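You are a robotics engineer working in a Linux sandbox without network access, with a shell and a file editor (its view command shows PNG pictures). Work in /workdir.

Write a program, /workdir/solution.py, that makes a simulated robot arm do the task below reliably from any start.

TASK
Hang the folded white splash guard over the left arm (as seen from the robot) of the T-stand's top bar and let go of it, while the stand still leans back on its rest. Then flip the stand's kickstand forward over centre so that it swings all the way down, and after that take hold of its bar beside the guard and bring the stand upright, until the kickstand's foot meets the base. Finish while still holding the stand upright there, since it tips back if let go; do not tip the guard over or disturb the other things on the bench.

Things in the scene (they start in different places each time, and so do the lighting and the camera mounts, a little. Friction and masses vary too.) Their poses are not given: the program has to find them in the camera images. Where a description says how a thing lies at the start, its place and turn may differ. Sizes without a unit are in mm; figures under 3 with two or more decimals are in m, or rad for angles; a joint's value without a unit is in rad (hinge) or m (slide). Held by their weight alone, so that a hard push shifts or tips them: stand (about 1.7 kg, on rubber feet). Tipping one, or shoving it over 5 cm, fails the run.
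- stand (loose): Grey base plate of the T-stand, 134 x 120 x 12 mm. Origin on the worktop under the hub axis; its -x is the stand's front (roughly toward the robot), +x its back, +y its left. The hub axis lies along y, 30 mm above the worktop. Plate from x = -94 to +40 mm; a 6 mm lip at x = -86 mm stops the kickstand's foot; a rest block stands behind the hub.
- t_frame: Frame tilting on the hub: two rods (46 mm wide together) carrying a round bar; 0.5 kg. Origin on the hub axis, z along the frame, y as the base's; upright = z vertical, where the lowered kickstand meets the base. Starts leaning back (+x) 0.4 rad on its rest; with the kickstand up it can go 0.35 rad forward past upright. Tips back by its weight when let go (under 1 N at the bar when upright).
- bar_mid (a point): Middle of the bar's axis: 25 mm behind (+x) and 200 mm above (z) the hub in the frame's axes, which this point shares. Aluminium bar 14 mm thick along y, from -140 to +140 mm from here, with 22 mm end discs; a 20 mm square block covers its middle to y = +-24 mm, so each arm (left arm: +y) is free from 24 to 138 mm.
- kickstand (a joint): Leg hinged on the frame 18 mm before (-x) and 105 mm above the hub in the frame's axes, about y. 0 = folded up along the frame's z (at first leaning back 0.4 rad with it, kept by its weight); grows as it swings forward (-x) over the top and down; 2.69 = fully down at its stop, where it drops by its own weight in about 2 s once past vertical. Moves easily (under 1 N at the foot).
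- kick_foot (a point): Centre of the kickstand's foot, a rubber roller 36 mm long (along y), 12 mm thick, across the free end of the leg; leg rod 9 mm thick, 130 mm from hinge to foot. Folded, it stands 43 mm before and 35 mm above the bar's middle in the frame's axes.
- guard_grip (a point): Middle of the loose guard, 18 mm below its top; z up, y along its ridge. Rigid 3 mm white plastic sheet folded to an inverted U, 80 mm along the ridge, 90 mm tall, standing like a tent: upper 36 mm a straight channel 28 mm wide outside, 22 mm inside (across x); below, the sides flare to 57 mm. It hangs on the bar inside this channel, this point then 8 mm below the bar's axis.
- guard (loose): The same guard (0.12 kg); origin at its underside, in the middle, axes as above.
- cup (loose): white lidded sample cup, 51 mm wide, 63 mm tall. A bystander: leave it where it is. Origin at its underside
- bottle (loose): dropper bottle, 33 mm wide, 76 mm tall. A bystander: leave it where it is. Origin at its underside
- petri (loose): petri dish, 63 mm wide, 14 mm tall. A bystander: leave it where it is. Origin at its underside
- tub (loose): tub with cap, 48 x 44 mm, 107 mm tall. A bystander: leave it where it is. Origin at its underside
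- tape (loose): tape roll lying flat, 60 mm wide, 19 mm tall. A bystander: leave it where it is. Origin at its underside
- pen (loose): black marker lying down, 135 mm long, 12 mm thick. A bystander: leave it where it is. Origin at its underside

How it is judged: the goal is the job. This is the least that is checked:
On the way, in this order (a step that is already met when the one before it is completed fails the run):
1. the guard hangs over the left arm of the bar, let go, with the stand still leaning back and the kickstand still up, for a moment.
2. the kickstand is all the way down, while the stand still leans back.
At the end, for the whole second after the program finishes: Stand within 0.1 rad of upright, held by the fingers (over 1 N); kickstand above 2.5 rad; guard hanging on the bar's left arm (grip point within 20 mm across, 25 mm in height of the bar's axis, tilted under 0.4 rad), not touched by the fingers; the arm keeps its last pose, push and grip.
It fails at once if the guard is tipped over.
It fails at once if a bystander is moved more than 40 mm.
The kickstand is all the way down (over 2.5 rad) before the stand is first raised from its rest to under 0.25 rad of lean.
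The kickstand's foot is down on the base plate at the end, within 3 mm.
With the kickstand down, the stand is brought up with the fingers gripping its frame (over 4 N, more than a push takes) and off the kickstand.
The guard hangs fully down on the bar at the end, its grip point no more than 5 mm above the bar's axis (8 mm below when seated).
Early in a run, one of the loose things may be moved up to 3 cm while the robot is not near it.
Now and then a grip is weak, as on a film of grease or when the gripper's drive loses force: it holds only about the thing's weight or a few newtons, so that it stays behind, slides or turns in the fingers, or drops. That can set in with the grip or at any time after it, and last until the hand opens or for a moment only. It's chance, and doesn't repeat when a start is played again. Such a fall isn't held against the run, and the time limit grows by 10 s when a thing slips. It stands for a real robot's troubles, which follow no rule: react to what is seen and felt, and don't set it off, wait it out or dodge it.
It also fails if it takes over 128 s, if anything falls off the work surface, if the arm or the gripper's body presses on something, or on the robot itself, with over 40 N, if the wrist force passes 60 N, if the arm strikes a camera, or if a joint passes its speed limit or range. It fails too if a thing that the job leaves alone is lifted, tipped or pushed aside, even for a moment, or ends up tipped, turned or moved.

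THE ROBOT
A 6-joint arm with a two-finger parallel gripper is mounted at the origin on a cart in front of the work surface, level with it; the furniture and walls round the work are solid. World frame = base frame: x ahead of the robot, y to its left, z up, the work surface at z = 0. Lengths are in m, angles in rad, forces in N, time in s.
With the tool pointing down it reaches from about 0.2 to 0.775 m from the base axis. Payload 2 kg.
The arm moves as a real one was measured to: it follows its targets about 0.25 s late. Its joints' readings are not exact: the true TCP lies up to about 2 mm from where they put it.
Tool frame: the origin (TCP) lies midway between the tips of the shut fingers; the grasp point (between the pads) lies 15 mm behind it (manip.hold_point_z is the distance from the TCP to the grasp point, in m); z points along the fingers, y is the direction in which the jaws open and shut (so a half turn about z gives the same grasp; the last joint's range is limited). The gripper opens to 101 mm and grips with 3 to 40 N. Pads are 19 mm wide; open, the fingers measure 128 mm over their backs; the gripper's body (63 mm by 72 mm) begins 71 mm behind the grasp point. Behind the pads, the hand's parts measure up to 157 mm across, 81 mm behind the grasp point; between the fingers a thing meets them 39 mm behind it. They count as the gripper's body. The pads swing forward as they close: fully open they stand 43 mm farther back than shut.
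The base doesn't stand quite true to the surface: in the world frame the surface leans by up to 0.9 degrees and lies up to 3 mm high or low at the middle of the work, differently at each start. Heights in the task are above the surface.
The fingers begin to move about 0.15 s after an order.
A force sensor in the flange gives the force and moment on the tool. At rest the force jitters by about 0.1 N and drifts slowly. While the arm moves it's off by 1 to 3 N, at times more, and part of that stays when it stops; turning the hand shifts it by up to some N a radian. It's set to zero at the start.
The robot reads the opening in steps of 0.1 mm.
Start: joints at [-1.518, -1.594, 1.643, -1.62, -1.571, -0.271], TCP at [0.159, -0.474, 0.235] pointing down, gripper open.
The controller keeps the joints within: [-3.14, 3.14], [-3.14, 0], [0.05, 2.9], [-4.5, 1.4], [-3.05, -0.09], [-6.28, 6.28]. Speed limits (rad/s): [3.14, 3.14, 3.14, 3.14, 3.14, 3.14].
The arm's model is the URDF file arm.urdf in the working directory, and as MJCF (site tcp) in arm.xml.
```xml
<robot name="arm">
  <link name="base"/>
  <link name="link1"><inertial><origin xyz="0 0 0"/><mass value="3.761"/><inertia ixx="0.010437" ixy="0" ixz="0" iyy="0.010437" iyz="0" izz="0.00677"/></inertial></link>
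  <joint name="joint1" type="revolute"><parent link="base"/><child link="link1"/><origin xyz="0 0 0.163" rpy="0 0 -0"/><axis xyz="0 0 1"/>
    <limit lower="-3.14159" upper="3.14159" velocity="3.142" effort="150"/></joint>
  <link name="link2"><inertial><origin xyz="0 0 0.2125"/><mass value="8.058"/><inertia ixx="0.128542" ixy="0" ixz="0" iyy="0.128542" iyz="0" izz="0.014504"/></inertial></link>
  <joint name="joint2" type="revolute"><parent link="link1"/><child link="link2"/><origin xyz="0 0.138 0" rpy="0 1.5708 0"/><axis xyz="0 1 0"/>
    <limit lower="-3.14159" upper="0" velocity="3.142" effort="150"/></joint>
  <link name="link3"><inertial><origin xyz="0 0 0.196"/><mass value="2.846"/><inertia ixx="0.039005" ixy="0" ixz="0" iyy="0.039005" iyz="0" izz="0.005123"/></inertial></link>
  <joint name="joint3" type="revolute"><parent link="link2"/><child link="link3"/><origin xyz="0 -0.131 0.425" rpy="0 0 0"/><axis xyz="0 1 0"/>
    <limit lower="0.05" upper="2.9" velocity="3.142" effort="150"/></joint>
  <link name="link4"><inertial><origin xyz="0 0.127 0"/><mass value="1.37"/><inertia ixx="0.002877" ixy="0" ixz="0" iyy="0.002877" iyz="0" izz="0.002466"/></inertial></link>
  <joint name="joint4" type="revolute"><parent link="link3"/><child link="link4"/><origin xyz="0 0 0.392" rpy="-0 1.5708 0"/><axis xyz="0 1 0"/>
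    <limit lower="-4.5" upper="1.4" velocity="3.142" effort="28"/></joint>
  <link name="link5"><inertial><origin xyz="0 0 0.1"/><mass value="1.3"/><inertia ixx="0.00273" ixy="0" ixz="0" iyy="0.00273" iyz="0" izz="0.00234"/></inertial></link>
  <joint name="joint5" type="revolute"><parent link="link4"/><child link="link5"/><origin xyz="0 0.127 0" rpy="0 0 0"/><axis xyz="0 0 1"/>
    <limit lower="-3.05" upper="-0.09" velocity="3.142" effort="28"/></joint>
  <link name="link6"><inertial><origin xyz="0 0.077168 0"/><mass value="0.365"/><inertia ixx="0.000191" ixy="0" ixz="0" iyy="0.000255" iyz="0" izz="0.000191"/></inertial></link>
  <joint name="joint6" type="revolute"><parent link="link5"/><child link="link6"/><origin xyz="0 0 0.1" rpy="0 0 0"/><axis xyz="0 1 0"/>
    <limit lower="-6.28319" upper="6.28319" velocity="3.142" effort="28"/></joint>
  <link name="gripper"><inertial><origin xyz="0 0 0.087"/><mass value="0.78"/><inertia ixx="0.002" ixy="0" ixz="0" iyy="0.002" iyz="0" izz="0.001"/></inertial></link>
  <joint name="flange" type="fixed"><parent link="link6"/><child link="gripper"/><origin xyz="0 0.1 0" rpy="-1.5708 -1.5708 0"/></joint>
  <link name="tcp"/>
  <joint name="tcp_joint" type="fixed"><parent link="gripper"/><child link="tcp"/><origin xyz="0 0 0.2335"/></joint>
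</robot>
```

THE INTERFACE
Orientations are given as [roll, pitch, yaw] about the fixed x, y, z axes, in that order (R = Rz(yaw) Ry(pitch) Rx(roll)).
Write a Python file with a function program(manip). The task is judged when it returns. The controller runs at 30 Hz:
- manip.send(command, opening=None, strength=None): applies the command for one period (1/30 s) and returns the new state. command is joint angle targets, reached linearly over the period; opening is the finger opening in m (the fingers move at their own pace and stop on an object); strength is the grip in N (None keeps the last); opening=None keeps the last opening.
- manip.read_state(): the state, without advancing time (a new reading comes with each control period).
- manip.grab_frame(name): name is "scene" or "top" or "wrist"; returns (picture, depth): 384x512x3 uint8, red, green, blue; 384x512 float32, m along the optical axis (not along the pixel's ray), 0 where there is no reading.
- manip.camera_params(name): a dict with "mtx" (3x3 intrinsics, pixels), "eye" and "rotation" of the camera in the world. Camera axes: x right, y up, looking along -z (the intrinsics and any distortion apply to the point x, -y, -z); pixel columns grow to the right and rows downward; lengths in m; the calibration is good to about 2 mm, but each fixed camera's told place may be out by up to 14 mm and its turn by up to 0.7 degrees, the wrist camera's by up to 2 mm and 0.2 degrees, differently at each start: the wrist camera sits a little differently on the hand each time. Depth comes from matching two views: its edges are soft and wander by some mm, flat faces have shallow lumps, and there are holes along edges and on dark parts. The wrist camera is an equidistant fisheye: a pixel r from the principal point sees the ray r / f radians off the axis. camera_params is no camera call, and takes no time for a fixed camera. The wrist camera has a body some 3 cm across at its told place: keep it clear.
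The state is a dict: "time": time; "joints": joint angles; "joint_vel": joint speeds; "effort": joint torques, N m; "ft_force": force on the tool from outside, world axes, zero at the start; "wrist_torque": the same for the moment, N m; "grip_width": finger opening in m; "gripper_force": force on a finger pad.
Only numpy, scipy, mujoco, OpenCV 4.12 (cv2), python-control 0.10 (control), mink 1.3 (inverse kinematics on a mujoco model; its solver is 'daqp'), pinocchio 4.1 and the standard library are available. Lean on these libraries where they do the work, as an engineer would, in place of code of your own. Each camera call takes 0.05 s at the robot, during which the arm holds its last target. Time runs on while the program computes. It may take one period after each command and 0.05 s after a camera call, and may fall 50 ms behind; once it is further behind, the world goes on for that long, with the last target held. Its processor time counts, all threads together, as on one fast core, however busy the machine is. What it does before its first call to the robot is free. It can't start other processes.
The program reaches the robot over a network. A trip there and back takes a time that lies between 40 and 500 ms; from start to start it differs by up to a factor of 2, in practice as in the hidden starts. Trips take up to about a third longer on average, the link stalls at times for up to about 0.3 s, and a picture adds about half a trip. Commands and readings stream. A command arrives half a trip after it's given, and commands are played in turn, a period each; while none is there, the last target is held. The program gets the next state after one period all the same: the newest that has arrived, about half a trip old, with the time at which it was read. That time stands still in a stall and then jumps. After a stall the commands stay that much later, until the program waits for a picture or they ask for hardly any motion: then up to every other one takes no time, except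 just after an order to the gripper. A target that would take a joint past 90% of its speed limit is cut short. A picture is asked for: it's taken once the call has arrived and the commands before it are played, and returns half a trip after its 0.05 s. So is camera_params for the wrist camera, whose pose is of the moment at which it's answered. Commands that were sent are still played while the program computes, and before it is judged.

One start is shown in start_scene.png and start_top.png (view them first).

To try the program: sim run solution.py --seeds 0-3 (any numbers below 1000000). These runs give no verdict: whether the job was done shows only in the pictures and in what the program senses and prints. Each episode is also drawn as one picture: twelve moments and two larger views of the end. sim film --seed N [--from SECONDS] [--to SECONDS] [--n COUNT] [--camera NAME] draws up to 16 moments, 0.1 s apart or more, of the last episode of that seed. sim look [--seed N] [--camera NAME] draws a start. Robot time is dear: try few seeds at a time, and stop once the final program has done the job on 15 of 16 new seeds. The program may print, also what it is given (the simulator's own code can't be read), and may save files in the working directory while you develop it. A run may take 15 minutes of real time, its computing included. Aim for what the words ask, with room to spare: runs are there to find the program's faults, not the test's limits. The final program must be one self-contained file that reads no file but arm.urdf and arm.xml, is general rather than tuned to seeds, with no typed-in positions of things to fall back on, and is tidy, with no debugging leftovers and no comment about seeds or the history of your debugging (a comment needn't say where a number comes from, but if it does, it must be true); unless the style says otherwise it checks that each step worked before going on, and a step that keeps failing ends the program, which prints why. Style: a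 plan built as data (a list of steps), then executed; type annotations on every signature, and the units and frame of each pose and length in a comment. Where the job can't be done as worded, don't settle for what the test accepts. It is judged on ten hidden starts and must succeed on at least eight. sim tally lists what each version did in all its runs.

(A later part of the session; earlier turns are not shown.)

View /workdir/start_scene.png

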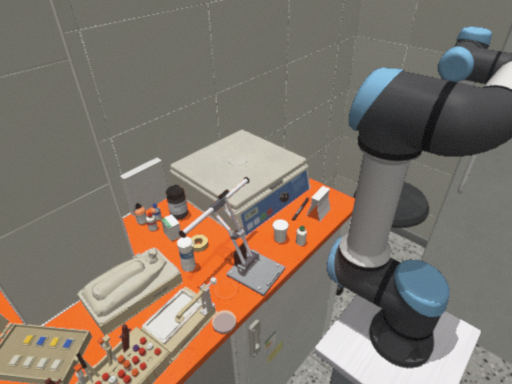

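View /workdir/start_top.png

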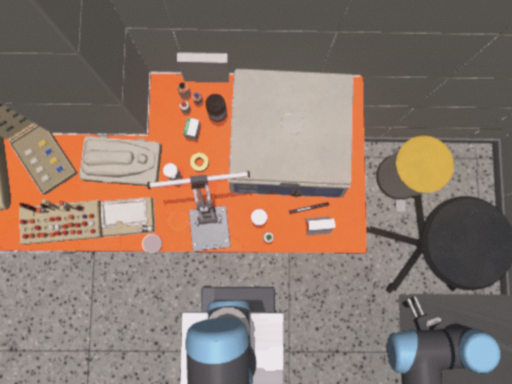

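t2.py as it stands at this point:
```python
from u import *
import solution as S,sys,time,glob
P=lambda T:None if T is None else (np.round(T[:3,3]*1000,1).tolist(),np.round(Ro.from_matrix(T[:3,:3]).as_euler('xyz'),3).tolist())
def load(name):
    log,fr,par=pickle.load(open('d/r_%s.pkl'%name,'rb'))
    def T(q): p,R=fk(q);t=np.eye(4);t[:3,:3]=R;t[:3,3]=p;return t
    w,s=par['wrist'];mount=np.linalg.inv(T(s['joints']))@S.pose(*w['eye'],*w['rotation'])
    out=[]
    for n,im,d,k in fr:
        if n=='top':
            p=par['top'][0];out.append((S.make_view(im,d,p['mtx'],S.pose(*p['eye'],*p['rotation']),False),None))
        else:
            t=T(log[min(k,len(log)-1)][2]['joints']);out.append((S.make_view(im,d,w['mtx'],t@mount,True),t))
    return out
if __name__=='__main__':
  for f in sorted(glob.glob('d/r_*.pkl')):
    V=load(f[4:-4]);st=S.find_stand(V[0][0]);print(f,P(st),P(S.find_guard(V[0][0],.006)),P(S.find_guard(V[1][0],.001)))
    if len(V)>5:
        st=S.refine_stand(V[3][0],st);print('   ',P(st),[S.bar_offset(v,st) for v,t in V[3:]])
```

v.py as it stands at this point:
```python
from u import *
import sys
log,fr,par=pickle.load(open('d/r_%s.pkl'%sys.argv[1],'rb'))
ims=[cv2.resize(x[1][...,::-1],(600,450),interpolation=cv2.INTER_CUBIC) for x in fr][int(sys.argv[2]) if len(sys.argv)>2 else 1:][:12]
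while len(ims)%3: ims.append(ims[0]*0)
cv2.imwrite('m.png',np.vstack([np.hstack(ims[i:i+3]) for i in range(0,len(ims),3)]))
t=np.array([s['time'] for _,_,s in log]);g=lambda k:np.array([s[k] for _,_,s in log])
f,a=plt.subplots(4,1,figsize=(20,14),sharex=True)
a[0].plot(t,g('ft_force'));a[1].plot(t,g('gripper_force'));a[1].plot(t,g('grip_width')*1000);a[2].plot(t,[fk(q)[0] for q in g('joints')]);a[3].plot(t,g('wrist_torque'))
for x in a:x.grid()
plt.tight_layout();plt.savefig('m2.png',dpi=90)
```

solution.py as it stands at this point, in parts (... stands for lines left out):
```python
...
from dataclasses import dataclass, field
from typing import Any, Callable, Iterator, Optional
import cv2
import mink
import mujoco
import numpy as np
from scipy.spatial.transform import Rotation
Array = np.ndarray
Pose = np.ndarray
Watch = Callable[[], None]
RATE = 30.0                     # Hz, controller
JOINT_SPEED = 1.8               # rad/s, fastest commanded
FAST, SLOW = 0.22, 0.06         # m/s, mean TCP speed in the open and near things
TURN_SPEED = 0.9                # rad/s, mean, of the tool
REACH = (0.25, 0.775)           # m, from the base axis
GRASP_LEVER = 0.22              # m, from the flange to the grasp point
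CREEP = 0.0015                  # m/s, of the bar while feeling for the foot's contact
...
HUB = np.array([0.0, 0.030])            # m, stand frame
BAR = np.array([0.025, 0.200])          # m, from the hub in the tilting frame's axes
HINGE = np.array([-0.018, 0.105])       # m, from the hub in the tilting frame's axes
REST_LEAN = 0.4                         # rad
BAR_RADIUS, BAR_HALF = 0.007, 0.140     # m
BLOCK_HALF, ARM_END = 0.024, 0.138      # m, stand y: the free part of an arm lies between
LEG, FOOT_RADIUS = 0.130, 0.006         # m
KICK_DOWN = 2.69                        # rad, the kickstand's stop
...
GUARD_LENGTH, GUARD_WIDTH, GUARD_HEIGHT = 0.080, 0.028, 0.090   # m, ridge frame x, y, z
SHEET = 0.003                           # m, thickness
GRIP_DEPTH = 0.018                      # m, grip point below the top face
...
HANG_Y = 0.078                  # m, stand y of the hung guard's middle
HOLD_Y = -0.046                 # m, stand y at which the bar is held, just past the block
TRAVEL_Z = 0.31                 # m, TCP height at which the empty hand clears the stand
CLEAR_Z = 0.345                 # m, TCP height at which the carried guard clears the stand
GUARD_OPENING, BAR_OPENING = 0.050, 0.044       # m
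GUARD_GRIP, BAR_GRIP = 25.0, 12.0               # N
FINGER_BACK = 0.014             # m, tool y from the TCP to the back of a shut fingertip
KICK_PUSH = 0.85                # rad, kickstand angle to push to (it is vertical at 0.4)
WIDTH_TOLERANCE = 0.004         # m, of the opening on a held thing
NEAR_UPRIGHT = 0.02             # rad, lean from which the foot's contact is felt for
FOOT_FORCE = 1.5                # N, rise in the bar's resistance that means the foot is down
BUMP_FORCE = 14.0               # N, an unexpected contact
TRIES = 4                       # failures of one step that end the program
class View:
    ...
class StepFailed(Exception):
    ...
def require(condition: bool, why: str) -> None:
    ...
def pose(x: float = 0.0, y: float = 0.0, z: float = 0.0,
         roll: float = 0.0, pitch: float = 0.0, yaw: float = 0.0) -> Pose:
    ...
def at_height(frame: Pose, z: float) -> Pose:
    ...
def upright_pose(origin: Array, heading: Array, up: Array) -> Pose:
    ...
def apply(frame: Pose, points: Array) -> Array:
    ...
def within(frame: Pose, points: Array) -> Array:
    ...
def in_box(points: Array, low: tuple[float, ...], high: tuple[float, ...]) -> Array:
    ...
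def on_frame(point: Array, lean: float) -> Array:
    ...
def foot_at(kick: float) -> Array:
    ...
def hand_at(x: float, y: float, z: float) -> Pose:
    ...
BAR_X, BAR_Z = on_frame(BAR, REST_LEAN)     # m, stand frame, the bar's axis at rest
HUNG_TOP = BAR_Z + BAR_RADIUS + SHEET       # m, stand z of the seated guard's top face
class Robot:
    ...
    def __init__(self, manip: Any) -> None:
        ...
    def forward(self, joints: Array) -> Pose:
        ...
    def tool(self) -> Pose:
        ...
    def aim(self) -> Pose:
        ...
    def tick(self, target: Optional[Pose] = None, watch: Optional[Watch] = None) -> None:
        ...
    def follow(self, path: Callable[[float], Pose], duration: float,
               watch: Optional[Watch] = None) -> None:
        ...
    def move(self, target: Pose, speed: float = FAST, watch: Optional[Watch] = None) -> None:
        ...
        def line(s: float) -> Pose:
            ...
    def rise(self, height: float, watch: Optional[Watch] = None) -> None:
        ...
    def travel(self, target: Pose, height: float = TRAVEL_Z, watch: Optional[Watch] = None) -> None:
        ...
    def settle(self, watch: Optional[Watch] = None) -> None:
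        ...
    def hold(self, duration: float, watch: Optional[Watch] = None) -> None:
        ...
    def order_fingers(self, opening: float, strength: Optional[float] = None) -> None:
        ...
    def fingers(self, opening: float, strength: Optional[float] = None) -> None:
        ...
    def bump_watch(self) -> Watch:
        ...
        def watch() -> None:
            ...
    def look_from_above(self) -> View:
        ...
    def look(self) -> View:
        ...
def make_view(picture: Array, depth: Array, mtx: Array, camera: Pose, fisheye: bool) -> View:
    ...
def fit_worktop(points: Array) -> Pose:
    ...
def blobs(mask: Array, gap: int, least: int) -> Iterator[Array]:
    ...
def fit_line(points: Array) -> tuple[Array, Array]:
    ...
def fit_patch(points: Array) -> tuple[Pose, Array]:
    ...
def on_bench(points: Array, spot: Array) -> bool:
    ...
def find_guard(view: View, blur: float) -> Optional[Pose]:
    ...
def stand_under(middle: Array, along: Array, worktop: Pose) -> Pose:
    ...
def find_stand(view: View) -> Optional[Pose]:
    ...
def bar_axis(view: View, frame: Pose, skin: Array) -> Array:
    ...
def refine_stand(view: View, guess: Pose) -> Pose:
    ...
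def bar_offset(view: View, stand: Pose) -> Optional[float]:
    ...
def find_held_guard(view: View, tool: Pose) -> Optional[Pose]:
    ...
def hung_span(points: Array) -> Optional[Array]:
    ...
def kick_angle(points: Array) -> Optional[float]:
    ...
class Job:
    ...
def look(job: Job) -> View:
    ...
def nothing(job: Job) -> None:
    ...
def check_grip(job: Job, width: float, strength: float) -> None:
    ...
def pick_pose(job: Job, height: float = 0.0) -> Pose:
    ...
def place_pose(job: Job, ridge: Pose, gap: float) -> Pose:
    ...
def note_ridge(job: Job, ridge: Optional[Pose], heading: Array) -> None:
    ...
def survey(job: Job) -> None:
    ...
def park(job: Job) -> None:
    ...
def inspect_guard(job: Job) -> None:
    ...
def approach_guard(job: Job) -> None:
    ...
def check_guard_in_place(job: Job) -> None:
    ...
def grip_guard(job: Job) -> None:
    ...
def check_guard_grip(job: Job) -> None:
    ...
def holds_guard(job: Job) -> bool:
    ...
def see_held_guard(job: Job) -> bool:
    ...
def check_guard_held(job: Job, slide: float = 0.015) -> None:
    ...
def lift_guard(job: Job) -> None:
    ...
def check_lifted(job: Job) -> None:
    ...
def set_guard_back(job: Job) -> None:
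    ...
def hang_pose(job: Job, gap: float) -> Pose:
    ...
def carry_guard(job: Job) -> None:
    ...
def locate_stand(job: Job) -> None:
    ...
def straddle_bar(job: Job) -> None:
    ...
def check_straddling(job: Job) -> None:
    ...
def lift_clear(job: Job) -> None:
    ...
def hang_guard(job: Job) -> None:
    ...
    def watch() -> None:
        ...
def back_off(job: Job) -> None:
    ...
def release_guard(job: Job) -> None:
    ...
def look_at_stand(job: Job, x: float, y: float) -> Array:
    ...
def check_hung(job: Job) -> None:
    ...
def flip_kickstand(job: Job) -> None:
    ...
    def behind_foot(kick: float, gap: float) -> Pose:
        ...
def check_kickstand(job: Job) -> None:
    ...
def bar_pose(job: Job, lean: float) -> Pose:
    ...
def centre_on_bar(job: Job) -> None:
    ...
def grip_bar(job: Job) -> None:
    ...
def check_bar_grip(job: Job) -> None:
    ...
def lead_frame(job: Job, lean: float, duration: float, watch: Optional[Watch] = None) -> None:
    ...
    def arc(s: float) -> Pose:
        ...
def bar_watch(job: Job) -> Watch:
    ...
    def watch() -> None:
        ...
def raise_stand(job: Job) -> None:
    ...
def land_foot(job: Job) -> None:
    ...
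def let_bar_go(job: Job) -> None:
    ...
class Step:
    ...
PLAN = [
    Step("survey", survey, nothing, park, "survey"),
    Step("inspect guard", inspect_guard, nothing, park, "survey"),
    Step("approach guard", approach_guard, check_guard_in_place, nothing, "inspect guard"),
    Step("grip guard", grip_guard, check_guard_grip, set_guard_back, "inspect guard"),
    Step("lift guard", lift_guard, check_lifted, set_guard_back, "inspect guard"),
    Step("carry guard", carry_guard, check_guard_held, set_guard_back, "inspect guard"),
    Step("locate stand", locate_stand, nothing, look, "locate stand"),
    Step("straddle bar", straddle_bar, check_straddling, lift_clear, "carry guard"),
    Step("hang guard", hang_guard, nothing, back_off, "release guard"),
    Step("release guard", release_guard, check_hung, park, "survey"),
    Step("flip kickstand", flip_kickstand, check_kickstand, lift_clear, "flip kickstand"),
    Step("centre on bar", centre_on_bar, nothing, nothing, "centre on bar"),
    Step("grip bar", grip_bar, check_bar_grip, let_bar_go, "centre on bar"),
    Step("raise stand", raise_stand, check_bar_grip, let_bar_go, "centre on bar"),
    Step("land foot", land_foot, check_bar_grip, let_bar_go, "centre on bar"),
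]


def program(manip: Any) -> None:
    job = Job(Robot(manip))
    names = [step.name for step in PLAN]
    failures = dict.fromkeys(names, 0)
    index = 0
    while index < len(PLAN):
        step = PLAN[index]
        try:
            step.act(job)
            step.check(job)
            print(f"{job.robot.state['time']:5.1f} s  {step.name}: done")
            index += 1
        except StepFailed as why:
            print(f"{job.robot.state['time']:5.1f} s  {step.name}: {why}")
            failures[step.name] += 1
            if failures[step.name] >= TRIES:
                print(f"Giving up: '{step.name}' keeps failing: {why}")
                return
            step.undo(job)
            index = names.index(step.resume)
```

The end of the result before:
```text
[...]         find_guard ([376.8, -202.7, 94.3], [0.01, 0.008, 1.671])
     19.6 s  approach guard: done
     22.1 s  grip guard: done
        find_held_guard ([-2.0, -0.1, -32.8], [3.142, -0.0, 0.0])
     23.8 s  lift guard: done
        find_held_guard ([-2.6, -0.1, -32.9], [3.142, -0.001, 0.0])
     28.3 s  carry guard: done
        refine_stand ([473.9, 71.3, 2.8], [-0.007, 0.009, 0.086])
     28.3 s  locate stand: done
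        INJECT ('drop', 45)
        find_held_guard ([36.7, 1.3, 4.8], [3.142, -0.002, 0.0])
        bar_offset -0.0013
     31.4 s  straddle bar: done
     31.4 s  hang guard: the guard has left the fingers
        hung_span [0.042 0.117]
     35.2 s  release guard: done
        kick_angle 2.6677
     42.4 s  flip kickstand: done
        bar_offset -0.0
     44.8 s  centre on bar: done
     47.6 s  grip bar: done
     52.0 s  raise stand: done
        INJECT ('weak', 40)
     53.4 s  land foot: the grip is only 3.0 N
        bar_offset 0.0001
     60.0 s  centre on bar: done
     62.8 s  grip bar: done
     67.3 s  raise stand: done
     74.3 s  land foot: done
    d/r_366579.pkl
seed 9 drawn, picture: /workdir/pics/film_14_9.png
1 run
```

```bash
cd /workdir; cat > e.py <<'E'
from t2 import *
f,a=plt.subplots(len(sys.argv)-1,4,figsize=(20,6*(len(sys.argv)-1)),squeeze=False)
for r,nm in zip(a,sys.argv[1:]):
    log,fr,par=pickle.load(open('d/r_%s.pkl'%nm,'rb'));V=load(nm)
    st=S.find_stand(V[0][0])
    for v,t in V[3:-3]:
        if S.find_held_guard(v,t) is not None and t[2,3]>.3: st=S.refine_stand(v,st)
    _,im,d,_=fr[-2];p=par['scene'][0];v=S.make_view(im,d,p['mtx'],S.pose(*p['eye'],*p['rotation']),False)
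    L=S.within(st,v.points);G=S.in_box(L,(-.05,.04,.1),(.1,.13,.28))
    r[0].plot(G[:,0],G[:,2],'.');r[0].set_aspect(1);r[0].grid()
    m=np.linalg.norm(L-[0.02,.03,.15],axis=-1)<.08;vv,uu=np.nonzero(m);cv,cu=int(vv.mean()),int(uu.mean())
    r[1].imshow(im[cv-50:cv+70,cu-60:cu+60],interpolation='lanczos')
    r[2].imshow(fr[-1][1][100:320,150:370],interpolation='lanczos')
    t=np.array([s['time'] for _,_,s in log]);k=t>t[-1]-14;r[3].plot(t[k],-np.array([s['wrist_torque'] for _,_,s in log])[k]@st[:3,1]/.22);r[3].grid()
plt.tight_layout();plt.savefig('m2.png',dpi=90)
E
python e.py 355345 366579
```

View /workdir/m2.png

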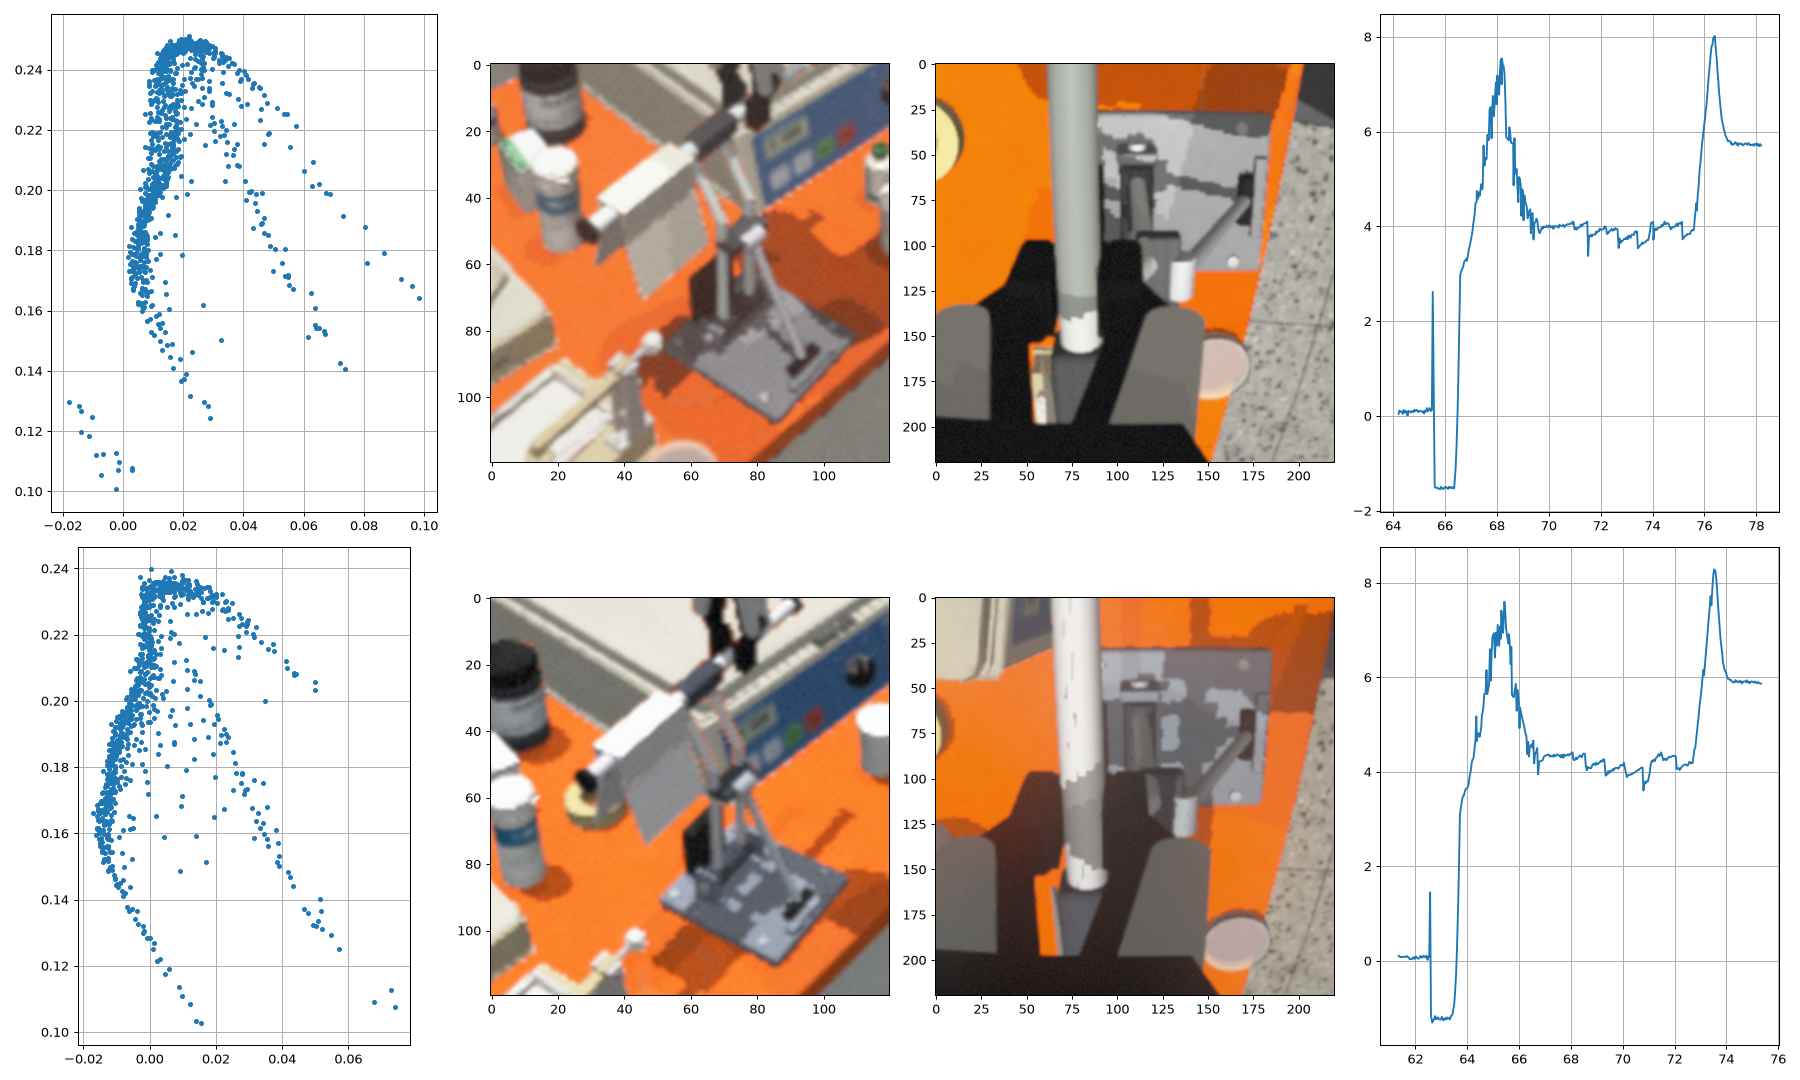

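```bash
cd /workdir; python - <<'E'
s=open('solution.py').read()
i=s.index('def program(')
s=s[:i]+'''def execute(plan: list[Step], job: Job) -> None:
    """Run the steps in turn, going back after a failure; raises if a step keeps failing."""
    names = [step.name for step in plan]
    failures = dict.fromkeys(names, 0)
    index = 0
    while index < len(plan):
        step = plan[index]
        try:
            step.act(job)
            step.check(job)
        except StepFailed as why:
            print(f"{job.robot.state['time']:5.1f} s  {step.name} failed: {why}")
            failures[step.name] += 1
            require(failures[step.name] < TRIES, f"'{step.name}' keeps failing: {why}")
            step.undo(job)
            index = names.index(step.resume)
        else:
            index += 1


def program(manip: Any) -> None:
    job = Job(Robot(manip))
    try:
        execute(PLAN, job)
    except StepFailed as why:
        print(f"Giving up: {why}")
    else:
        print(f"Guard hung, kickstand down, foot on the base at a lean of {job.lean:.3f} rad.")
'''
open('solution.py','w').write(s)
E
cat solution.py; awk 'length>100' solution.py
```

```text
"""Hang the splash guard on the T-stand, drop the kickstand and bring the stand upright.

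Lengths are in m, angles in rad, forces in N, times in s. A pose is a 4x4 matrix. Frames:
  world  the robot's base: x ahead, y left, z up.
  tool   origin at the TCP, z along the fingers, y the jaws' direction, x toward the camera.
  stand  origin on the worktop under the hub, x to its back, y along the bar to the left, z up.
  ridge  origin in the middle of the guard's top face, x along the ridge, z up.
"""
from dataclasses import dataclass, field
from typing import Any, Callable, Iterator, Optional

import cv2
import mink
import mujoco
import numpy as np
from scipy.spatial.transform import Rotation

Array = np.ndarray
Pose = np.ndarray
Watch = Callable[[], None]

RATE = 30.0                     # Hz, controller
JOINT_SPEED = 1.8               # rad/s, fastest commanded
FAST, SLOW = 0.22, 0.06         # m/s, mean TCP speed in the open and near things
TURN_SPEED = 0.9                # rad/s, mean, of the tool
REACH = (0.25, 0.775)           # m, from the base axis
GRASP_LEVER = 0.22              # m, from the flange to the grasp point
CREEP = 0.0015                  # m/s, of the bar while feeling for the foot's contact

# The stand; points are (x, z) pairs.
HUB = np.array([0.0, 0.030])            # m, stand frame
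BAR = np.array([0.025, 0.200])          # m, from the hub in the tilting frame's axes
HINGE = np.array([-0.018, 0.105])       # m, from the hub in the tilting frame's axes
REST_LEAN = 0.4                         # rad
BAR_RADIUS, BAR_HALF = 0.007, 0.140     # m
BLOCK_HALF, ARM_END = 0.024, 0.138      # m, stand y: the free part of an arm lies between
LEG, FOOT_RADIUS = 0.130, 0.006         # m
KICK_DOWN = 2.69                        # rad, the kickstand's stop

# The guard.
GUARD_LENGTH, GUARD_WIDTH, GUARD_HEIGHT = 0.080, 0.028, 0.090   # m, ridge frame x, y, z
SHEET = 0.003                           # m, thickness
GRIP_DEPTH = 0.018                      # m, grip point below the top face

# How the job is done.
HANG_Y = 0.078                  # m, stand y of the hung guard's middle
HOLD_Y = -0.046                 # m, stand y at which the bar is held, just past the block
TRAVEL_Z = 0.31                 # m, TCP height at which the empty hand clears the stand
CLEAR_Z = 0.345                 # m, TCP height at which the carried guard clears the stand
GUARD_OPENING, BAR_OPENING = 0.050, 0.044       # m
GUARD_GRIP, BAR_GRIP = 25.0, 12.0               # N
FINGER_BACK = 0.014             # m, tool y from the TCP to the back of a shut fingertip
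KICK_PUSH = 0.85                # rad, kickstand angle to push to (it is vertical at 0.4)
WIDTH_TOLERANCE = 0.004         # m, of the opening on a held thing
NEAR_UPRIGHT = 0.02             # rad, lean from which the foot's contact is felt for
FOOT_FORCE = 1.5                # N, rise in the bar's resistance that means the foot is down
BUMP_FORCE = 14.0               # N, an unexpected contact
TRIES = 4                       # failures of one step that end the program


@dataclass(frozen=True)
class View:
    """One picture with depth."""
    picture: Array      # RGB
    points: Array       # m, world: one per pixel, NaN where there is no reading
    eye: Array          # m, world


class StepFailed(Exception):
    """A step did not have its effect; the message says what was seen or felt."""


def require(condition: bool, why: str) -> None:
    if not condition:
        raise StepFailed(why)


# ---------------------------------------------------------------- geometry

def pose(x: float = 0.0, y: float = 0.0, z: float = 0.0,
         roll: float = 0.0, pitch: float = 0.0, yaw: float = 0.0) -> Pose:
    """Pose from a position (m) and fixed-axis angles (rad), both in the parent frame."""
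    result = np.eye(4)
    result[:3, :3] = Rotation.from_euler("xyz", [roll, pitch, yaw]).as_matrix()
    result[:3, 3] = x, y, z
    return result


def at_height(frame: Pose, z: float) -> Pose:
    """The same world pose, moved up or down to a world z (m)."""
    return pose(z=z - frame[2, 3]) @ frame


def upright_pose(origin: Array, heading: Array, up: Array) -> Pose:
    """Pose at origin (m) with z along up and x as near to heading as that allows."""
    z = up / np.linalg.norm(up)
    y = np.cross(z, heading)
    y /= np.linalg.norm(y)
    result = np.eye(4)
    result[:3] = np.column_stack([np.cross(y, z), y, z, origin])
    return result


def apply(frame: Pose, points: Array) -> Array:
    """Points (m) given in frame, in that frame's parent."""
    return points @ frame[:3, :3].T + frame[:3, 3]


def within(frame: Pose, points: Array) -> Array:
    """Points (m) given in frame's parent, in frame."""
    return (points - frame[:3, 3]) @ frame[:3, :3]


def in_box(points: Array, low: tuple[float, ...], high: tuple[float, ...]) -> Array:
    """Those points (m) that lie between two corners (m, in the points' frame)."""
    return points[np.all((points > low) & (points < high), axis=-1)]


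def on_frame(point: Array, lean: float) -> Array:
    """Stand-frame (x, z), m, of a point of the tilting frame when that leans back by lean."""
    c, s = np.cos(lean), np.sin(lean)
    return HUB + np.array([[c, s], [-s, c]]) @ point


def foot_at(kick: float) -> Array:
    """Stand-frame (x, z), m, of the kickstand's foot at angle kick, the frame on its rest."""
    return on_frame(HINGE + LEG * np.array([-np.sin(kick), np.cos(kick)]), REST_LEAN)


def hand_at(x: float, y: float, z: float) -> Pose:
    """Tool pose with the TCP at x, y, z (m, stand frame): down, jaws across the bar,
    camera on the right."""
    return pose(x, y, z, roll=np.pi, yaw=-np.pi / 2)


BAR_X, BAR_Z = on_frame(BAR, REST_LEAN)     # m, stand frame, the bar's axis at rest
HUNG_TOP = BAR_Z + BAR_RADIUS + SHEET       # m, stand z of the seated guard's top face


# ---------------------------------------------------------------- robot

class Robot:
    """Straight-line motion, gripper and cameras on top of the manip interface."""

    def __init__(self, manip: Any) -> None:
        model = mujoco.MjModel.from_xml_path("arm.xml")
        self.kinematics = mink.Configuration(model)
        self.task = mink.FrameTask("tcp", "site", position_cost=1.0, orientation_cost=1.0)
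        self.limits = [mink.ConfigurationLimit(model)]
        self.manip = manip
        self.state = manip.read_state()
        self.command = np.array(self.state["joints"])
        self.home = self.tool()                                         # world
        wrist = manip.camera_params("wrist")
        self.wrist_mtx = wrist["mtx"]
        self.mount = np.linalg.inv(self.home) @ pose(*wrist["eye"], *wrist["rotation"])  # tool

    def forward(self, joints: Array) -> Pose:
        """World pose of the tool at these joint angles."""
        self.kinematics.update(joints)
        return self.kinematics.get_transform_frame_to_world("tcp", "site").as_matrix()

    def tool(self) -> Pose:
        """World pose of the tool as last read."""
        return self.forward(self.state["joints"])

    def aim(self) -> Pose:
        """World pose of the tool as last commanded."""
        return self.forward(self.command)

    def tick(self, target: Optional[Pose] = None, watch: Optional[Watch] = None) -> None:
        """One control period toward a nearby world pose, or holding still."""
        goal = self.command
        if target is not None:
            self.kinematics.update(self.command)
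            self.task.set_target(mink.SE3.from_matrix(target))
            for _ in range(3):
                step = mink.solve_ik(self.kinematics, [self.task], 1.0, "daqp",
                                     damping=1e-8, limits=self.limits)
                self.kinematics.integrate_inplace(step, 1.0)
            goal = self.kinematics.q
        periods = max(1, int(np.ceil(np.abs(goal - self.command).max() * RATE / JOINT_SPEED)))
        for self.command in np.linspace(self.command, goal, periods + 1)[1:]:
            self.state = self.manip.send(self.command)
            if watch:
                watch()

    def follow(self, path: Callable[[float], Pose], duration: float,
               watch: Optional[Watch] = None) -> None:
        """Run through the world poses path(0) ... path(1), starting and stopping smoothly."""
        for s in np.linspace(0.0, 1.0, int(duration * RATE) + 2)[1:]:
            self.tick(path(s ** 3 * (10 - 15 * s + 6 * s * s)), watch)
        require(np.abs(self.aim() - path(1.0)).max() < 0.002, "the pose is out of reach")

    def move(self, target: Pose, speed: float = FAST, watch: Optional[Watch] = None) -> None:
        """Straight line to a world pose at a mean speed (m/s)."""
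        start = self.aim()
        shift = target[:3, 3] - start[:3, 3]
        turn = Rotation.from_matrix(target[:3, :3] @ start[:3, :3].T).as_rotvec()

        def line(s: float) -> Pose:
            result = pose(*(start[:3, 3] + s * shift))
            result[:3, :3] = Rotation.from_rotvec(s * turn).as_matrix() @ start[:3, :3]
            return result

        length, angle = np.linalg.norm(shift), np.linalg.norm(turn)
        self.follow(line, max(length / speed, angle / TURN_SPEED, 2.5 * np.sqrt(length)), watch)

    def rise(self, height: float, watch: Optional[Watch] = None) -> None:
        """Straight up to a world z (m) of the TCP, if it is lower."""
        if self.aim()[2, 3] < height:
            self.move(at_height(self.aim(), height), watch=watch)

    def travel(self, target: Pose, height: float = TRAVEL_Z, watch: Optional[Watch] = None) -> None:
        """To a world pose; unless it is close by, over the top at a world z (m) of the TCP."""
        if np.linalg.norm(target[:2, 3] - self.aim()[:2, 3]) > 0.08:
            self.rise(height, watch)
            self.move(at_height(target, height), watch=watch)
        self.move(target, watch=watch)

    def settle(self, watch: Optional[Watch] = None) -> None:
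        """Hold until the arm has caught up with its commands."""
        for _ in range(int(2.5 * RATE)):
            self.tick(watch=watch)
            if (np.abs(self.state["joints"] - self.command).max() < 6e-4
                    and np.abs(self.state["joint_vel"]).max() < 6e-3):
                return

    def hold(self, duration: float, watch: Optional[Watch] = None) -> None:
        """Keep still for a time (s)."""
        for _ in range(int(duration * RATE)):
            self.tick(watch=watch)

    def order_fingers(self, opening: float, strength: Optional[float] = None) -> None:
        """Start the fingers toward an opening (m) without waiting for them."""
        self.state = self.manip.send(self.command, opening=opening, strength=strength)

    def fingers(self, opening: float, strength: Optional[float] = None) -> None:
        """Move the fingers and wait until they reach the opening (m) or stop on something."""
        self.order_fingers(opening, strength)
        first, widths = self.state["grip_width"], {}
        for _ in range(int(3.0 * RATE)):
            self.tick()
            now, width = self.state["time"], self.state["grip_width"]
            widths[now] = width
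            still = any(now - then > 0.25 and abs(width - was) < 3e-4
                        for then, was in widths.items())
            if abs(width - opening) < 1e-3 or (still and abs(width - first) > 1e-3):
                return

    def bump_watch(self) -> Watch:
        """A watch for unexpected contact; valid while the hand keeps its orientation."""
        zero = np.array(self.state["ft_force"])

        def watch() -> None:
            force = np.linalg.norm(self.state["ft_force"] - zero)
            require(force < BUMP_FORCE, f"the hand met something with {force:.0f} N")

        return watch

    def look_from_above(self) -> View:
        """The top camera's view."""
        told = self.manip.camera_params("top")
        return make_view(*self.manip.grab_frame("top"), told["mtx"],
                         pose(*told["eye"], *told["rotation"]), fisheye=False)

    def look(self) -> View:
        """The wrist camera's view, once the arm is still."""
        self.settle()
        frame = self.manip.grab_frame("wrist")
        self.tick()
        return make_view(*frame, self.wrist_mtx, self.tool() @ self.mount, fisheye=True)


# ---------------------------------------------------------------- perception

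def make_view(picture: Array, depth: Array, mtx: Array, camera: Pose, fisheye: bool) -> View:
    """Turn depth (m along the axis) into world points, given the camera's world pose."""
    rows, columns = np.indices(depth.shape)
    x, y = (columns - mtx[0, 2]) / mtx[0, 0], (rows - mtx[1, 2]) / mtx[1, 1]
    if fisheye:
        angle = np.maximum(np.hypot(x, y), 1e-9)
        x, y = x * np.tan(angle) / angle, y * np.tan(angle) / angle
    points = np.dstack([x, -y, -np.ones_like(x)]) * np.where(depth > 0, depth, np.nan)[..., None]
    return View(picture, apply(camera, points), camera[:3, 3])


def fit_worktop(points: Array) -> Pose:
    """World pose of a frame whose xy plane is the worktop, from world points (m)."""
    near = points[::3, ::3].reshape(-1, 3)
    near = near[(np.abs(near[:, 2]) < 0.04) & (np.hypot(near[:, 0], near[:, 1]) > 0.3)]
    require(len(near) > 200, "the worktop is not in view")
    counts, edges = np.histogram(near[:, 2], bins=20, range=(-0.04, 0.04))
    plane = np.array([0.0, 0.0, edges[counts.argmax()] + 0.002])
    terms = np.column_stack([near[:, :2], np.ones(len(near))])
    for band in (0.008, 0.006, 0.004, 0.003, 0.003):
        keep = np.abs(terms @ plane - near[:, 2]) < band
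        plane = np.linalg.lstsq(terms[keep], near[keep, 2], rcond=None)[0]
    return upright_pose(np.array([0.0, 0.0, plane[2]]), np.array([1.0, 0.0, 0.0]),
                        np.array([-plane[0], -plane[1], 1.0]))


def blobs(mask: Array, gap: int, least: int) -> Iterator[Array]:
    """Masks of the regions of at least `least` pixels, bridging gaps under `gap` pixels."""
    joined = cv2.dilate(mask.astype(np.uint8), np.ones((gap, gap), np.uint8))
    labels = cv2.connectedComponents(joined)[1] * mask
    sizes = np.bincount(labels.ravel())
    for label in np.flatnonzero(sizes[1:] >= least) + 1:
        yield labels == label


def fit_line(points: Array) -> tuple[Array, Array]:
    """A point on (m) and the direction of the line through 2D or 3D points, despite strays."""
    line = cv2.fitLine((points * 1000).astype(np.float32), cv2.DIST_HUBER, 0, 0.01, 0.001)
    direction, point = np.split(line.ravel().astype(float), 2)
    return point / 1000, direction


def fit_patch(points: Array) -> tuple[Pose, Array]:
    """Pose (x along the long side) and side lengths (m) of an evenly seen level rectangle."""
    middle = points.mean(axis=0)
    heading = np.linalg.svd((points - middle)[:, :2], full_matrices=False)[2][0]
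    frame = pose(*middle[:2], np.median(points[:, 2]), yaw=np.arctan2(heading[1], heading[0]))
    low, high = np.percentile(within(frame, points)[:, :2], [2, 98], axis=0)
< truncated lines 325-444 >
...tile(top[np.abs(top[:, 0] - end + 0.014) < 0.012, 1], [3, 97])
    return frame @ pose(x=end - GUARD_LENGTH / 2, y=sides.mean())


def hung_span(points: Array) -> Optional[Array]:
    """Stand y (m) of the ends of a guard seated on the left arm, from stand-frame points (m)."""
    top = in_box(points, (BAR_X - 0.022, BLOCK_HALF + 0.002, HUNG_TOP - 0.005),
                 (BAR_X + 0.022, ARM_END + 0.02, HUNG_TOP + 0.005))
    slices = np.round(top[:, 1] / 0.003)
    wide = [0.003 * n for n in np.unique(slices)
            if np.ptp(top[slices == n, 0]) > GUARD_WIDTH - 0.008]
    return np.array([wide[0], wide[-1]]) if 0.003 * len(wide) > 0.7 * GUARD_LENGTH else None


def kick_angle(points: Array) -> Optional[float]:
    """The kickstand's angle (rad) from stand-frame points (m), the frame on its rest."""
    near = in_box(points, (-0.13, -0.02, 0.03), (0.10, 0.02, 0.28))
    x, z = (near[:, ::2] - on_frame(HINGE, REST_LEAN)).T
    angles = np.arctan2(-x, z) + REST_LEAN
    on_foot = (np.abs(np.hypot(x, z) - LEG) < FOOT_RADIUS + 0.002) & (angles > -0.2) & (angles < 2.9)
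    return float(np.median(angles[on_foot])) if on_foot.sum() > 20 else None


# ---------------------------------------------------------------- the job

@dataclass
class Job:
    """The robot and what it has found out so far."""
    robot: Robot
    view: Optional[View] = None                 # the wrist camera's latest
    stand: Pose = field(default_factory=pose)   # world
    ridge: Pose = field(default_factory=pose)   # world, the guard standing on the bench
    held: Pose = field(default_factory=pose)    # tool frame, the ridge while in the hand
    lean: float = REST_LEAN                     # rad, to which the held frame has been led


def look(job: Job) -> View:
    job.view = job.robot.look()
    return job.view


def nothing(job: Job) -> None:
    """For a step that checks itself as it goes, or that leaves nothing to undo."""


def check_grip(job: Job, width: float, strength: float) -> None:
    """The fingers must be shut on something this wide (m) with about this force (N)."""
    opening, force = job.robot.state["grip_width"], job.robot.state["gripper_force"]
    require(abs(opening - width) < WIDTH_TOLERANCE, f"the fingers are {1000 * opening:.0f} mm apart")
    require(force > 0.5 * strength, f"the grip is only {force:.1f} N")


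# Picking up the guard.

def pick_pose(job: Job, height: float = 0.0) -> Pose:
    """World pose of the tool with its grasp point a height (m) over the guard's grip point."""
    return job.ridge @ pose(z=height - GRIP_DEPTH - job.robot.manip.hold_point_z, roll=np.pi)


def place_pose(job: Job, ridge: Pose, gap: float) -> Pose:
    """World pose of the upright tool that holds the guard a gap (m) over a world ridge pose.
    If the guard has turned in the fingers, the gap is that of its lower end."""
    droop = abs(job.held[2, 0]) * GUARD_LENGTH / 2
    return ridge @ pose(z=gap + droop, roll=np.pi) @ pose(*-job.held[:3, 3])


def note_ridge(job: Job, ridge: Optional[Pose], heading: Array) -> None:
    """Keep the guard's world pose, taking the end toward heading (world) as its +x."""
    require(ridge is not None, "no standing guard is in view")
    job.ridge = ridge @ pose(yaw=np.pi * float(ridge[:3, 0] @ heading < 0))


def survey(job: Job) -> None:
    view = job.robot.look_from_above()
    stand = find_stand(view)
    require(stand is not None, "the stand is not in view")
    job.stand = stand
    # The camera goes over the guard's +x end: keep it on the side away from the stand's bar.
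    note_ridge(job, find_guard(view, blur=0.006), -stand[:3, 1] - 0.7 * stand[:3, 0])


def park(job: Job) -> None:
    job.robot.rise(TRAVEL_Z)
    job.robot.move(at_height(job.robot.home, TRAVEL_Z))


def inspect_guard(job: Job) -> None:
    robot = job.robot
    viewpoint = pick_pose(job, 0.11) @ pose(x=-0.04)
    robot.order_fingers(GUARD_OPENING)
    robot.travel(viewpoint)
    note_ridge(job, find_guard(look(job), blur=0.001), job.ridge[:3, 0])


def approach_guard(job: Job) -> None:
    job.robot.move(pick_pose(job, 0.04), 0.1)


def check_guard_in_place(job: Job) -> None:
    before = job.ridge
    note_ridge(job, find_guard(look(job), blur=0.001), before[:3, 0])
    change = np.linalg.inv(before) @ job.ridge
    require(np.linalg.norm(change[:3, 3]) < 0.005 and abs(change[1, 0]) < 0.08,
            "the guard has moved")


def grip_guard(job: Job) -> None:
    robot = job.robot
    watch = robot.bump_watch()
    robot.move(pick_pose(job), SLOW, watch)
    robot.settle(watch)
    robot.fingers(0.0, GUARD_GRIP)


def check_guard_grip(job: Job) -> None:
    check_grip(job, GUARD_WIDTH, GUARD_GRIP)


def holds_guard(job: Job) -> bool:
    return abs(job.robot.state["grip_width"] - GUARD_WIDTH) < WIDTH_TOLERANCE


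def see_held_guard(job: Job) -> bool:
    """Look at the hand; note how the guard sits in it, if it is there."""
    held = find_held_guard(look(job), job.robot.tool())
    if held is None or not holds_guard(job):
        return False
    job.held = held
    return True


def check_guard_held(job: Job, slide: float = 0.015) -> None:
    """The guard must be in the hand, level, and within slide (m) of where it was gripped."""
    require(see_held_guard(job), "the guard is not in the hand")
    check_guard_grip(job)
    slip = np.linalg.inv(job.ridge) @ pick_pose(job) @ job.held
    require(abs(slip[2, 3]) < slide and abs(slip[2, 0]) < 0.15, "the guard slid in the fingers")


def lift_guard(job: Job) -> None:
    job.robot.move(pick_pose(job, 0.02), SLOW)


def check_lifted(job: Job) -> None:
    check_guard_held(job, slide=0.004)
    # The jaws have centred the guard, so any sideways offset seen is the camera's own.
    job.robot.mount[1, 3] -= job.held[1, 3]
    job.held[1, 3] = 0.0


def set_guard_back(job: Job) -> None:
    """Stand the guard where it was picked up, if it is still in the hand, and let go."""
    robot = job.robot
    if holds_guard(job):
        if robot.aim()[2, 3] > pick_pose(job, 0.04)[2, 3]:
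            robot.travel(pick_pose(job, 0.04), CLEAR_Z)
        if see_held_guard(job):
            robot.move(place_pose(job, job.ridge, 0.001), SLOW)
            robot.settle()
    robot.fingers(GUARD_OPENING)
    robot.rise(pick_pose(job, 0.11)[2, 3])


# Hanging it on the bar.

def hang_pose(job: Job, gap: float) -> Pose:
    """World pose of the tool that holds the guard a gap (m) over its seat on the left arm."""
    return place_pose(job, job.stand @ pose(BAR_X, HANG_Y, HUNG_TOP, yaw=-np.pi / 2), gap)


def carry_guard(job: Job) -> None:
    # In front of the bar, so that the camera sees it past the guard.
    viewpoint = job.stand @ hand_at(BAR_X - 0.06, 0.03, CLEAR_Z)
    job.robot.travel(viewpoint, viewpoint[2, 3], lambda: check_guard_grip(job))


def locate_stand(job: Job) -> None:
    job.stand = refine_stand(job.view, job.stand)


def straddle_bar(job: Job) -> None:
    robot = job.robot
    robot.move(hang_pose(job, 0.125))
    # Low enough to guide the guard, high enough for shut fingers to clear it if it has dropped.
    robot.move(hang_pose(job, 0.037), 0.08, robot.bump_watch())
    see_held_guard(job)


def check_straddling(job: Job) -> None:
    offset = bar_offset(job.view, job.stand)
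    require(offset is not None and abs(offset) < 0.005, "the bar is not under the guard")


def lift_clear(job: Job) -> None:
    job.robot.rise(CLEAR_Z)


def hang_guard(job: Job) -> None:
    robot = job.robot
    bump = robot.bump_watch()

    def watch() -> None:
        require(holds_guard(job), "the guard has left the fingers")
        bump()

    watch()
    robot.move(hang_pose(job, 0.001), 0.03, watch)
    robot.settle(watch)


def back_off(job: Job) -> None:
    job.robot.move(pose(z=0.01) @ job.robot.tool())


def release_guard(job: Job) -> None:
    job.robot.fingers(GUARD_OPENING)
    job.robot.rise(HUNG_TOP + 0.04)


def look_at_stand(job: Job, x: float, y: float) -> Array:
    """Stand-frame points (m) seen with the TCP over stand x, y (m)."""
    job.robot.move(job.stand @ hand_at(x, y, TRAVEL_Z))
    return within(job.stand, look(job).points)


def check_hung(job: Job) -> None:
    require(any(hung_span(look_at_stand(job, BAR_X, HANG_Y + 0.055)) is not None
                for _ in range(2)), "the guard is not seated on the left arm")


# The kickstand.

def flip_kickstand(job: Job) -> None:
    robot = job.robot

    def behind_foot(kick: float, gap: float) -> Pose:
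        """World pose of the shut fingertips a gap (m) behind the foot at an angle (rad)."""
        x, z = foot_at(kick)
        return job.stand @ hand_at(x + FOOT_RADIUS + FINGER_BACK + gap, 0.0, z - 0.011)

    robot.order_fingers(0.0, BAR_GRIP)
    robot.move(pose(z=0.05) @ behind_foot(0.0, 0.014))
    robot.fingers(0.0)
    watch = robot.bump_watch()
    robot.move(behind_foot(0.0, 0.014), SLOW, watch)
    robot.follow(lambda s: behind_foot(s * KICK_PUSH, 0.014 * (1 - s)), 2.6, watch)
    robot.rise(TRAVEL_Z)
    robot.order_fingers(BAR_OPENING)


def check_kickstand(job: Job) -> None:
    angles = (kick_angle(look_at_stand(job, 0.0, 0.035)) for _ in range(5))
    require(any(angle is not None and angle > KICK_DOWN - 0.1 for angle in angles),
            "the kickstand is not down")


# Raising the stand.

def bar_pose(job: Job, lean: float) -> Pose:
    """World pose of the tool holding the bar at a lean (rad). The hand stays vertical, the
    round bar turning between the pads, so that the force sensor's zero stays put."""
    x, z = on_frame(BAR, lean)
    return job.stand @ hand_at(x, HOLD_Y, z - job.robot.manip.hold_point_z)


def centre_on_bar(job: Job) -> None:
    job.lean = REST_LEAN
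    job.robot.order_fingers(BAR_OPENING)
    job.robot.move(pose(z=0.055) @ bar_pose(job, REST_LEAN))
    offset = bar_offset(look(job), job.stand)
    require(offset is not None, "the bar is not under the hand")
    job.stand = job.stand @ pose(x=offset)
    require(abs(offset) < 0.006, "the bar has moved")


def grip_bar(job: Job) -> None:
    robot = job.robot
    watch = robot.bump_watch()
    robot.move(bar_pose(job, REST_LEAN), SLOW, watch)
    robot.settle(watch)
    robot.fingers(0.0, BAR_GRIP)


def check_bar_grip(job: Job) -> None:
    check_grip(job, 2 * BAR_RADIUS, BAR_GRIP)


def lead_frame(job: Job, lean: float, duration: float, watch: Optional[Watch] = None) -> None:
    """Swing the held frame about its hub to a lean (rad) in a time (s)."""
    start = job.lean

    def arc(s: float) -> Pose:
        job.lean = start + s * (lean - start)
        return bar_pose(job, job.lean)

    job.robot.follow(arc, duration, watch)


def bar_watch(job: Job) -> Watch:
    """A watch for a failing grip on the bar and for unexpected contact."""
    bump = job.robot.bump_watch()

    def watch() -> None:
        check_bar_grip(job)
        bump()

    return watch


def raise_stand(job: Job) -> None:
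    watch = bar_watch(job)
    lead_frame(job, NEAR_UPRIGHT, 3.5, watch)
    job.robot.hold(0.9, watch)


def land_foot(job: Job) -> None:
    """Creep on until the kickstand's foot resists. The moment at the flange shows the push
    on the bar far more cleanly than the force does."""
    robot, watch = job.robot, bar_watch(job)
    pushes: list[float] = []                    # N, on the bar toward the stand's front
    while len(pushes) < 10 or min(pushes[-3:]) < np.median(pushes) + FOOT_FORCE:
        require(job.lean > -0.06, "the kickstand's foot did not meet the base")
        job.lean -= CREEP / BAR[1] / RATE
        robot.tick(bar_pose(job, job.lean), watch)
        pushes.append(-robot.state["wrist_torque"] @ job.stand[:3, 1] / GRASP_LEVER)
    # The commands are ahead of the arm. Taking half of that back leaves the foot lightly loaded.
    ahead = (robot.tool()[:3, 3] - robot.aim()[:3, 3]) @ job.stand[:3, 0]
    lead_frame(job, job.lean + ahead / 2 / BAR[1], 0.2, watch)
    robot.hold(1.0, watch)


def let_bar_go(job: Job) -> None:
    """Lay the frame back on its rest, if it is still between the fingers, and withdraw."""
    robot = job.robot
    if job.lean < REST_LEAN and robot.state["grip_width"] > BAR_RADIUS:
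        lead_frame(job, REST_LEAN, 0.3 + 7.0 * (REST_LEAN - job.lean))
    robot.hold(0.5)
    robot.fingers(BAR_OPENING)
    robot.rise(on_frame(BAR, job.lean)[1] + 0.04)


@dataclass(frozen=True)
class Step:
    name: str
    act: Callable[[Job], Any]
    check: Callable[[Job], Any]     # raises StepFailed unless the step had its effect
    undo: Callable[[Job], Any]      # after a failure: makes it safe to go on from `resume`
    resume: str


PLAN = [
    Step("survey", survey, nothing, park, "survey"),
    Step("inspect guard", inspect_guard, nothing, park, "survey"),
    Step("approach guard", approach_guard, check_guard_in_place, nothing, "inspect guard"),
    Step("grip guard", grip_guard, check_guard_grip, set_guard_back, "inspect guard"),
    Step("lift guard", lift_guard, check_lifted, set_guard_back, "inspect guard"),
    Step("carry guard", carry_guard, check_guard_held, set_guard_back, "inspect guard"),
    Step("locate stand", locate_stand, nothing, look, "locate stand"),
    Step("straddle bar", straddle_bar, check_straddling, lift_clear, "carry guard"),
    Step("hang guard", hang_guard, nothing, back_off, "release guard"),
    Step("release guard", release_guard, check_hung, park, "survey"),
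    Step("flip kickstand", flip_kickstand, check_kickstand, lift_clear, "flip kickstand"),
    Step("centre on bar", centre_on_bar, nothing, nothing, "centre on bar"),
    Step("grip bar", grip_bar, check_bar_grip, let_bar_go, "centre on bar"),
    Step("raise stand", raise_stand, check_bar_grip, let_bar_go, "centre on bar"),
    Step("land foot", land_foot, check_bar_grip, let_bar_go, "centre on bar"),
]


def execute(plan: list[Step], job: Job) -> None:
    """Run the steps in turn, going back after a failure; raises if a step keeps failing."""
    names = [step.name for step in plan]
    failures = dict.fromkeys(names, 0)
    index = 0
    while index < len(plan):
        step = plan[index]
        try:
            step.act(job)
            step.check(job)
        except StepFailed as why:
            print(f"{job.robot.state['time']:5.1f} s  {step.name} failed: {why}")
            failures[step.name] += 1
            require(failures[step.name] < TRIES, f"'{step.name}' keeps failing: {why}")
            step.undo(job)
            index = names.index(step.resume)
        else:
            index += 1


def program(manip: Any) -> None:
    job = Job(Robot(manip))
    try:
        execute(PLAN, job)
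    except StepFailed as why:
        print(f"Giving up: {why}")
    else:
        print(f"Guard hung, kickstand down, foot on the base at a lean of {job.lean:.3f} rad.")
    on_foot = (np.abs(np.hypot(x, z) - LEG) < FOOT_RADIUS + 0.002) & (angles > -0.2) & (angles < 2.9)
    require(abs(opening - width) < WIDTH_TOLERANCE, f"the fingers are {1000 * opening:.0f} mm apart")
```

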